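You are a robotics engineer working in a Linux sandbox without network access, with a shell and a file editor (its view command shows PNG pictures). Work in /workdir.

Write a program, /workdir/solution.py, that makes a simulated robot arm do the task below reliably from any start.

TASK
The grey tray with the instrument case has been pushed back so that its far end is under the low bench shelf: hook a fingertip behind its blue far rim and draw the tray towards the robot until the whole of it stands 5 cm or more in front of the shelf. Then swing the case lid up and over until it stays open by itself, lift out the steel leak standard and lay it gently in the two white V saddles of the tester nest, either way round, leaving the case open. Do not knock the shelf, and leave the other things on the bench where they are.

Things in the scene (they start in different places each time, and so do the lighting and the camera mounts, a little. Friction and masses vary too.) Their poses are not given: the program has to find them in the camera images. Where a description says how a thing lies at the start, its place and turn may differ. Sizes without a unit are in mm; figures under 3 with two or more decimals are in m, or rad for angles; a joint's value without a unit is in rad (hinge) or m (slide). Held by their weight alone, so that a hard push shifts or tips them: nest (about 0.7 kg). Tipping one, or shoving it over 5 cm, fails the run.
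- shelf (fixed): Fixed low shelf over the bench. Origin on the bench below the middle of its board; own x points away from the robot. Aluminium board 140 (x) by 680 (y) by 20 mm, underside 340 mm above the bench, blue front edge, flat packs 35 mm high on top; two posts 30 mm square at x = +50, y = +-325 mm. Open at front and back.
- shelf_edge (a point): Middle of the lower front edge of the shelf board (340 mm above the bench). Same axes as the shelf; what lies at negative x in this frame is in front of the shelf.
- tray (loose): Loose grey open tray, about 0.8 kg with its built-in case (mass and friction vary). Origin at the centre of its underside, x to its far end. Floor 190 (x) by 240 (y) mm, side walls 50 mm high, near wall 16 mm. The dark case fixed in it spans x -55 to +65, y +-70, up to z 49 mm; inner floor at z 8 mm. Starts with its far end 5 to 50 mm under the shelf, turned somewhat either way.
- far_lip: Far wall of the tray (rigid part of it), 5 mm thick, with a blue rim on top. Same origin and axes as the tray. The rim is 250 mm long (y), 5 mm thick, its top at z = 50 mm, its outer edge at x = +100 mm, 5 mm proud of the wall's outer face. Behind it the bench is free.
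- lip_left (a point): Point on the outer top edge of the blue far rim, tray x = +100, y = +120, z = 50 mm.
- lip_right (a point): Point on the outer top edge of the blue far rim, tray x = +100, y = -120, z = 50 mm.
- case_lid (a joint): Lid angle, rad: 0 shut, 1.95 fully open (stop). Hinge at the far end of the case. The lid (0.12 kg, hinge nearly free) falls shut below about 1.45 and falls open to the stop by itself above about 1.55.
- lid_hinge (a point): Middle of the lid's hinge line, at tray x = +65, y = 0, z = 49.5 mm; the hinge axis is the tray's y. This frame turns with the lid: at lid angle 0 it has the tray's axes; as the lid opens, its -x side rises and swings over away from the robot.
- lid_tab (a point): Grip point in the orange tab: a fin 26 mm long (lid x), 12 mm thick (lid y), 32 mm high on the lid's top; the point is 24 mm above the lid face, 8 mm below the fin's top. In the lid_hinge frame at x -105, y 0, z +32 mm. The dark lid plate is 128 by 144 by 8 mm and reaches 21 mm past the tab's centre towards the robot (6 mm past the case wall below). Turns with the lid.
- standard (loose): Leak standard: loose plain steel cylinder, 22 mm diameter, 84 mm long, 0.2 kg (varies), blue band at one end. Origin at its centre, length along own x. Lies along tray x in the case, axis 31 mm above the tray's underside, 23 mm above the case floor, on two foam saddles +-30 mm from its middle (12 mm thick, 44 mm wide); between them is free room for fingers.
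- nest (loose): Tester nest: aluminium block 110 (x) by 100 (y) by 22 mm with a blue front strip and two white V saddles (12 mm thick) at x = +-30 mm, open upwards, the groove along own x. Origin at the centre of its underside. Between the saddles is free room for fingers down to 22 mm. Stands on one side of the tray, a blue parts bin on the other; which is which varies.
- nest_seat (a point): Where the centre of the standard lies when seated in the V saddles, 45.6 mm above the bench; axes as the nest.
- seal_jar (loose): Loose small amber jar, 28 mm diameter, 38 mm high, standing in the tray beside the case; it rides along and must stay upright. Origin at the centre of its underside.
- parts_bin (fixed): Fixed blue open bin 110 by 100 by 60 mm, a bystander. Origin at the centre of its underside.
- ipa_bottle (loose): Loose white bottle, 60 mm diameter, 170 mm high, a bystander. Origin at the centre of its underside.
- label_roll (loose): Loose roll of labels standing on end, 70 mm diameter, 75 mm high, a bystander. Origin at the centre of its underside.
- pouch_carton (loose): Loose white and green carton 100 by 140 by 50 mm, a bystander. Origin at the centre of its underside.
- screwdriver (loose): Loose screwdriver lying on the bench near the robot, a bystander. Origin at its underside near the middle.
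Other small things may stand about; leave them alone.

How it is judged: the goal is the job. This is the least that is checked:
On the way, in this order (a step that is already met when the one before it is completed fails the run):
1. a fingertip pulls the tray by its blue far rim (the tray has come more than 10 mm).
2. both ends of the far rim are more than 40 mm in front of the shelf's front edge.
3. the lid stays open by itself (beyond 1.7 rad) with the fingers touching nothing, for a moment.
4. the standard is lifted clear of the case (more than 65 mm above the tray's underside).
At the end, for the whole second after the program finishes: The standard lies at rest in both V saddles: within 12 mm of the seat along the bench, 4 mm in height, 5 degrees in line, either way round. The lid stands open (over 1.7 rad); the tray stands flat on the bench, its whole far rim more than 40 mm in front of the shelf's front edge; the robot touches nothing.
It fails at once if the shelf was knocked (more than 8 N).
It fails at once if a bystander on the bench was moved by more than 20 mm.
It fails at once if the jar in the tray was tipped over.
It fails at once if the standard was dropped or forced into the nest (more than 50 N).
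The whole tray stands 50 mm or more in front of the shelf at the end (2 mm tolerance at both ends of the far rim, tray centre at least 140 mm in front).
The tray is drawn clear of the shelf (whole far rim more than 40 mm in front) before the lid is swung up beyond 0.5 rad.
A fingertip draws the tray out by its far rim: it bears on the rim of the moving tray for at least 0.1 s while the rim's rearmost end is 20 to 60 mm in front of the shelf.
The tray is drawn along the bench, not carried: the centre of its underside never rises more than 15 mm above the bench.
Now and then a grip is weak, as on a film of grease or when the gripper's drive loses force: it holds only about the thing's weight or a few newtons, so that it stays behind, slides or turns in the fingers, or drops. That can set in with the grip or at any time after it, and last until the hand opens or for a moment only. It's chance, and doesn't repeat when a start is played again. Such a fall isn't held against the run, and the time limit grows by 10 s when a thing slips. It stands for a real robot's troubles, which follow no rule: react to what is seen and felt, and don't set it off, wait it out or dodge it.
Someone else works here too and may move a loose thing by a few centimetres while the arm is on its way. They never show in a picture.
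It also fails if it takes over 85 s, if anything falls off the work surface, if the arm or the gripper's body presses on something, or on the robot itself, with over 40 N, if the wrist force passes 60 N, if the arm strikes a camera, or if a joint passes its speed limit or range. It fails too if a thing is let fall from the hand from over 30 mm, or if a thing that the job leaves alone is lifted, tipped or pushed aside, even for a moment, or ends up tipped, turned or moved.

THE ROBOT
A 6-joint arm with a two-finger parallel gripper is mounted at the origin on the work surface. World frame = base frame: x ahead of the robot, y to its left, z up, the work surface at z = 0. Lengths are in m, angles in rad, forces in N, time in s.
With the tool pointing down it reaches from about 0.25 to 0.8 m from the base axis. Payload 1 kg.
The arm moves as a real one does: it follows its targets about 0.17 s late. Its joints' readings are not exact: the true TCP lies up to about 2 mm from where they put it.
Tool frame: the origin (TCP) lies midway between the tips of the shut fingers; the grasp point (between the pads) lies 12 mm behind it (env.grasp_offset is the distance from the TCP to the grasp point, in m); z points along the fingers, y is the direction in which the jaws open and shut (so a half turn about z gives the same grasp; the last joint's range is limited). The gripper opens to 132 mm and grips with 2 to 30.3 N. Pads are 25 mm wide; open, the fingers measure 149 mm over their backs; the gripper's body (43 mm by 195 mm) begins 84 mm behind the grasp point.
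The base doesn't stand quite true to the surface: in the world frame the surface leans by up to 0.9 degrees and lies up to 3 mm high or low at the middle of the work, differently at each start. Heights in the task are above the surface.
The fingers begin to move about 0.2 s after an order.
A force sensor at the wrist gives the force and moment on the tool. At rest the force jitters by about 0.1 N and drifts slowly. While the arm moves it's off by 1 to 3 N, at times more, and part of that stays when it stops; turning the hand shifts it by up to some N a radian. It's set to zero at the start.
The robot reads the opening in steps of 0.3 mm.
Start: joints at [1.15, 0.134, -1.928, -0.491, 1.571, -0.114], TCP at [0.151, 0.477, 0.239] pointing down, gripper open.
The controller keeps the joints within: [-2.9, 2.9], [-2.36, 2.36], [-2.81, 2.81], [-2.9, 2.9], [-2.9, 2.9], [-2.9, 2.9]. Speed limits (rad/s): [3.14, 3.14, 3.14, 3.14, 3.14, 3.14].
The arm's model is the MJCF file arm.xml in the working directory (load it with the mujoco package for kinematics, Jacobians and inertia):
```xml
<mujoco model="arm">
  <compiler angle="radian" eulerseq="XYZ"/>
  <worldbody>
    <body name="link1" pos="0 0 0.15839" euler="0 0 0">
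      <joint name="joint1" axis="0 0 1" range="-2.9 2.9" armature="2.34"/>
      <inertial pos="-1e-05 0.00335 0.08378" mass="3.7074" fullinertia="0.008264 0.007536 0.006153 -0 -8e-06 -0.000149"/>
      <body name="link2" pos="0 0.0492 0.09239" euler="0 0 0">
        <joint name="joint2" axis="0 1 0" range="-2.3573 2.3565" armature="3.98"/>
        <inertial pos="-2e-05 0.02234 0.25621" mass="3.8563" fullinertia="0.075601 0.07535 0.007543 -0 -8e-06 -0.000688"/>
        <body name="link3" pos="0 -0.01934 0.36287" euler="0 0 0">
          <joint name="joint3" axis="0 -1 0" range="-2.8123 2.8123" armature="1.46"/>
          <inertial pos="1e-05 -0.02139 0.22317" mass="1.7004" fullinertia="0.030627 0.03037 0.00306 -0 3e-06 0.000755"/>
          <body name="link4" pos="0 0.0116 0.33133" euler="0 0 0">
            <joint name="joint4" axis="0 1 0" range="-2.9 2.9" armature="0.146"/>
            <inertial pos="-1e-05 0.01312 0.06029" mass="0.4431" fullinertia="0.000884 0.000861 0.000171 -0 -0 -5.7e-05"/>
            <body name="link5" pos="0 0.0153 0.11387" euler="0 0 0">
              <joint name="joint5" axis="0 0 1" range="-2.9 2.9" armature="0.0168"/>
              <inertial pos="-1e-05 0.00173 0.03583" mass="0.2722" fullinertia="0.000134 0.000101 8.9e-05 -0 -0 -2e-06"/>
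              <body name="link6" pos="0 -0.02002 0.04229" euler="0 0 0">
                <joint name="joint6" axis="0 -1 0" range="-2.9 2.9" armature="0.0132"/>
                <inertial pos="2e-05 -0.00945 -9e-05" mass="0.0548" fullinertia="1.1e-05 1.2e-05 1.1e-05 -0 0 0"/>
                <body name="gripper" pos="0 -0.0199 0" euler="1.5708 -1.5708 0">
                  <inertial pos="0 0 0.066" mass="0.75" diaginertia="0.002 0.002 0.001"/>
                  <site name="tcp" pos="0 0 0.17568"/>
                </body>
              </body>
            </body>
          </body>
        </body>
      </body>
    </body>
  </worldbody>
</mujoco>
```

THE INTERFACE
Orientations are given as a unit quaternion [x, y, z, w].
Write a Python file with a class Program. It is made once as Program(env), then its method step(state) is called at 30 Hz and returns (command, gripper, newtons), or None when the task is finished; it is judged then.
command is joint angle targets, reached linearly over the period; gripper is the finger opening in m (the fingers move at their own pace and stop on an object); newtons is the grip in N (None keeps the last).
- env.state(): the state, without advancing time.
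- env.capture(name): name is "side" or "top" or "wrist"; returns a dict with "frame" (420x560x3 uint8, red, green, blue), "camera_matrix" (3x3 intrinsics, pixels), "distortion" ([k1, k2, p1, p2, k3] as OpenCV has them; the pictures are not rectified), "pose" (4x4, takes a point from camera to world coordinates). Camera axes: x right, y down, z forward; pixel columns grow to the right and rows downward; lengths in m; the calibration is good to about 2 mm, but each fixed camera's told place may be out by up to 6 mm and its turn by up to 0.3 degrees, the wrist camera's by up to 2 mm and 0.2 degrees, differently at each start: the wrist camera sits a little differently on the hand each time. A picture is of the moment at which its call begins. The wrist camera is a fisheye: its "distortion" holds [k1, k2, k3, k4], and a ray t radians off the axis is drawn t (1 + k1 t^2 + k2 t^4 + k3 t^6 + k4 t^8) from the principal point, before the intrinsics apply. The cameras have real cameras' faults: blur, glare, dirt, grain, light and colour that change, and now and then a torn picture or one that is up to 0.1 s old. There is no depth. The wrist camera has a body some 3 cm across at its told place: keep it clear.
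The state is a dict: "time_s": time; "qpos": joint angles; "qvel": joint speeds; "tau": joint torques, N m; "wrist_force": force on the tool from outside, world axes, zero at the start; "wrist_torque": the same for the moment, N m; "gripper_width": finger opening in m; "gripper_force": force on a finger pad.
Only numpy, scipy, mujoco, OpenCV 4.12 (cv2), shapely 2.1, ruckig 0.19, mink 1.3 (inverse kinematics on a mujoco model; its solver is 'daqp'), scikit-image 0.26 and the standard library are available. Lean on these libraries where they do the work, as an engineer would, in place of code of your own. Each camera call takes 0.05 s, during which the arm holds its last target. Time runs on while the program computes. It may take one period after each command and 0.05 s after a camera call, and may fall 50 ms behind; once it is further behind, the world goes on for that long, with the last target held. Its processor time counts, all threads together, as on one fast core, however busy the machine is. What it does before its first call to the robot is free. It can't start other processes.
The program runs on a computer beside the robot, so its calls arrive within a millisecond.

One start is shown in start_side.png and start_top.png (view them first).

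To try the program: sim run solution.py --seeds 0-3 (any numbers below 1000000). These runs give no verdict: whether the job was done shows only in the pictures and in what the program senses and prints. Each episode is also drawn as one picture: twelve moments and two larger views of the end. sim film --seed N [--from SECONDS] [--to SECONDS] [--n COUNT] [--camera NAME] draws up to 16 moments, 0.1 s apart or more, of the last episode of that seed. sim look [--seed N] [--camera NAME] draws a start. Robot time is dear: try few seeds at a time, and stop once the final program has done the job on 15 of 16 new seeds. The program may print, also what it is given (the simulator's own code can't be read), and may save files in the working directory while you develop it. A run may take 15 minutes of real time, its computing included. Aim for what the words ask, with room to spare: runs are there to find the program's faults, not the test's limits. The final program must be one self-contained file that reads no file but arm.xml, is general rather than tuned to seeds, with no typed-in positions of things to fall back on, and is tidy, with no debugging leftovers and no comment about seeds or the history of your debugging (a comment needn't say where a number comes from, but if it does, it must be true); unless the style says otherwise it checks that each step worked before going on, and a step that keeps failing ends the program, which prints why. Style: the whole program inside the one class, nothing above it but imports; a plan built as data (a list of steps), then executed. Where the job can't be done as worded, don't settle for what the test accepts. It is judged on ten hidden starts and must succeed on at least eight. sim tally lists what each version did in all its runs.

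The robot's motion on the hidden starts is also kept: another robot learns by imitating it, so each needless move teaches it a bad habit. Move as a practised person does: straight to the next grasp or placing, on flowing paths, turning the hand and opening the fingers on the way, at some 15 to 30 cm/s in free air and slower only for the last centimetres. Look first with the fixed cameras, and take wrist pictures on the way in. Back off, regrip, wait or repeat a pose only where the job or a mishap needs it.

View /workdir/start_side.png

View /workdir/start_top.png

```bash
cd /workdir; ls -la; cat arm.xml; sim --help; sim run --help; sim look --help; sim film --help; nproc; python -V
```

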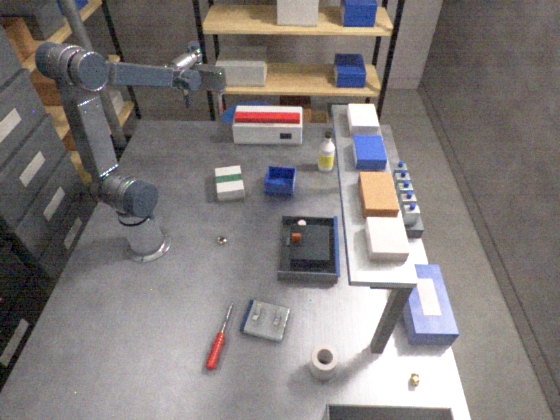

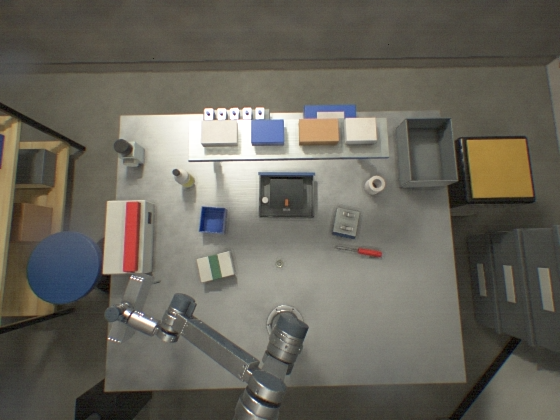

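```text
total 700
drwxr-xr-x  3 agent agent   4096 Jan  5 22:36 .
drwxr-xr-x 23 root  root    4096 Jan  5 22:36 ..
-rw-r--r--  1 agent agent   2076 Jan  1  1970 arm.xml
drwxr-xr-x  2 agent agent   4096 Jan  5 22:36 pics
-rw-r--r--  1 agent agent 381937 Jan  1  1970 start_side.png
-rw-r--r--  1 agent agent 313651 Jan  1  1970 start_top.png
<mujoco model="arm">
  <compiler angle="radian" eulerseq="XYZ"/>
  <worldbody>
    <body name="link1" pos="0 0 0.15839" euler="0 0 0">
      <joint name="joint1" axis="0 0 1" range="-2.9 2.9" armature="2.34"/>
      <inertial pos="-1e-05 0.00335 0.08378" mass="3.7074" fullinertia="0.008264 0.007536 0.006153 -0 -8e-06 -0.000149"/>
      <body name="link2" pos="0 0.0492 0.09239" euler="0 0 0">
        <joint name="joint2" axis="0 1 0" range="-2.3573 2.3565" armature="3.98"/>
        <inertial pos="-2e-05 0.02234 0.25621" mass="3.8563" fullinertia="0.075601 0.07535 0.007543 -0 -8e-06 -0.000688"/>
        <body name="link3" pos="0 -0.01934 0.36287" euler="0 0 0">
          <joint name="joint3" axis="0 -1 0" range="-2.8123 2.8123" armature="1.46"/>
          <inertial pos="1e-05 -0.02139 0.22317" mass="1.7004" fullinertia="0.030627 0.03037 0.00306 -0 3e-06 0.000755"/>
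          <body name="link4" pos="0 0.0116 0.33133" euler="0 0 0">
            <joint name="joint4" axis="0 1 0" range="-2.9 2.9" armature="0.146"/>
            <inertial pos="-1e-05 0.01312 0.06029" mass="0.4431" fullinertia="0.000884 0.000861 0.000171 -0 -0 -5.7e-05"/>
            <body name="link5" pos="0 0.0153 0.11387" euler="0 0 0">
              <joint name="joint5" axis="0 0 1" range="-2.9 2.9" armature="0.0168"/>
              <inertial pos="-1e-05 0.00173 0.03583" mass="0.2722" fullinertia="0.000134 0.000101 8.9e-05 -0 -0 -2e-06"/>
              <body name="link6" pos="0 -0.02002 0.04229" euler="0 0 0">
                <joint name="joint6" axis="0 -1 0" range="-2.9 2.9" armature="0.0132"/>
                <inertial pos="2e-05 -0.00945 -9e-05" mass="0.0548" fullinertia="1.1e-05 1.2e-05 1.1e-05 -0 0 0"/>
                <body name="gripper" pos="0 -0.0199 0" euler="1.5708 -1.5708 0">
                  <inertial pos="0 0 0.066" mass="0.75" diaginertia="0.002 0.002 0.001"/>
                  <site name="tcp" pos="0 0 0.17568"/>
                </body>
              </body>
            </body>
          </body>
        </body>
      </body>
    </body>
  </worldbody>
</mujoco>usage: sim [-h] {run,look,film,tally} ...

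positional arguments:
  {run,look,film,tally}

options:
  -h, --help            show this help message and exit
usage: sim run [-h] [--seeds SEEDS] [--film] program

positional arguments:
  program

options:
  -h, --help     show this help message and exit
  --seeds SEEDS
  --film
usage: sim look [-h] [--seed SEED] [--camera CAMERA]

options:
  -h, --help       show this help message and exit
  --seed SEED
  --camera CAMERA
usage: sim film [-h] [--seed SEED] [--from START] [--to STOP] [--n N]
                [--camera CAMERA]

options:
  -h, --help       show this help message and exit
  --seed SEED
  --from START
  --to STOP
  --n N
  --camera CAMERA
4
Python 3.13.15
```

```bash
cd /workdir; sim look --seed 1; sim look --seed 1 --camera wrist; sim look --seed 2 --camera top; ls -la pics; sim tally
```

```text
picture: /workdir/pics/look_1.png
picture: /workdir/pics/look_2.png
picture: /workdir/pics/look_3.png
total 872
drwxr-xr-x 2 agent agent   4096 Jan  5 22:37 .
drwxr-xr-x 3 agent agent   4096 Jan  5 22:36 ..
-rw-r--r-- 1 agent agent 275153 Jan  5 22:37 look_1.png
-rw-r--r-- 1 agent agent 250681 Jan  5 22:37 look_2.png
-rw-r--r-- 1 agent agent 348552 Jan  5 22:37 look_3.png
no runs yet
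```

View /workdir/pics/look_1.png

View /workdir/pics/look_2.png

View /workdir/pics/look_3.png

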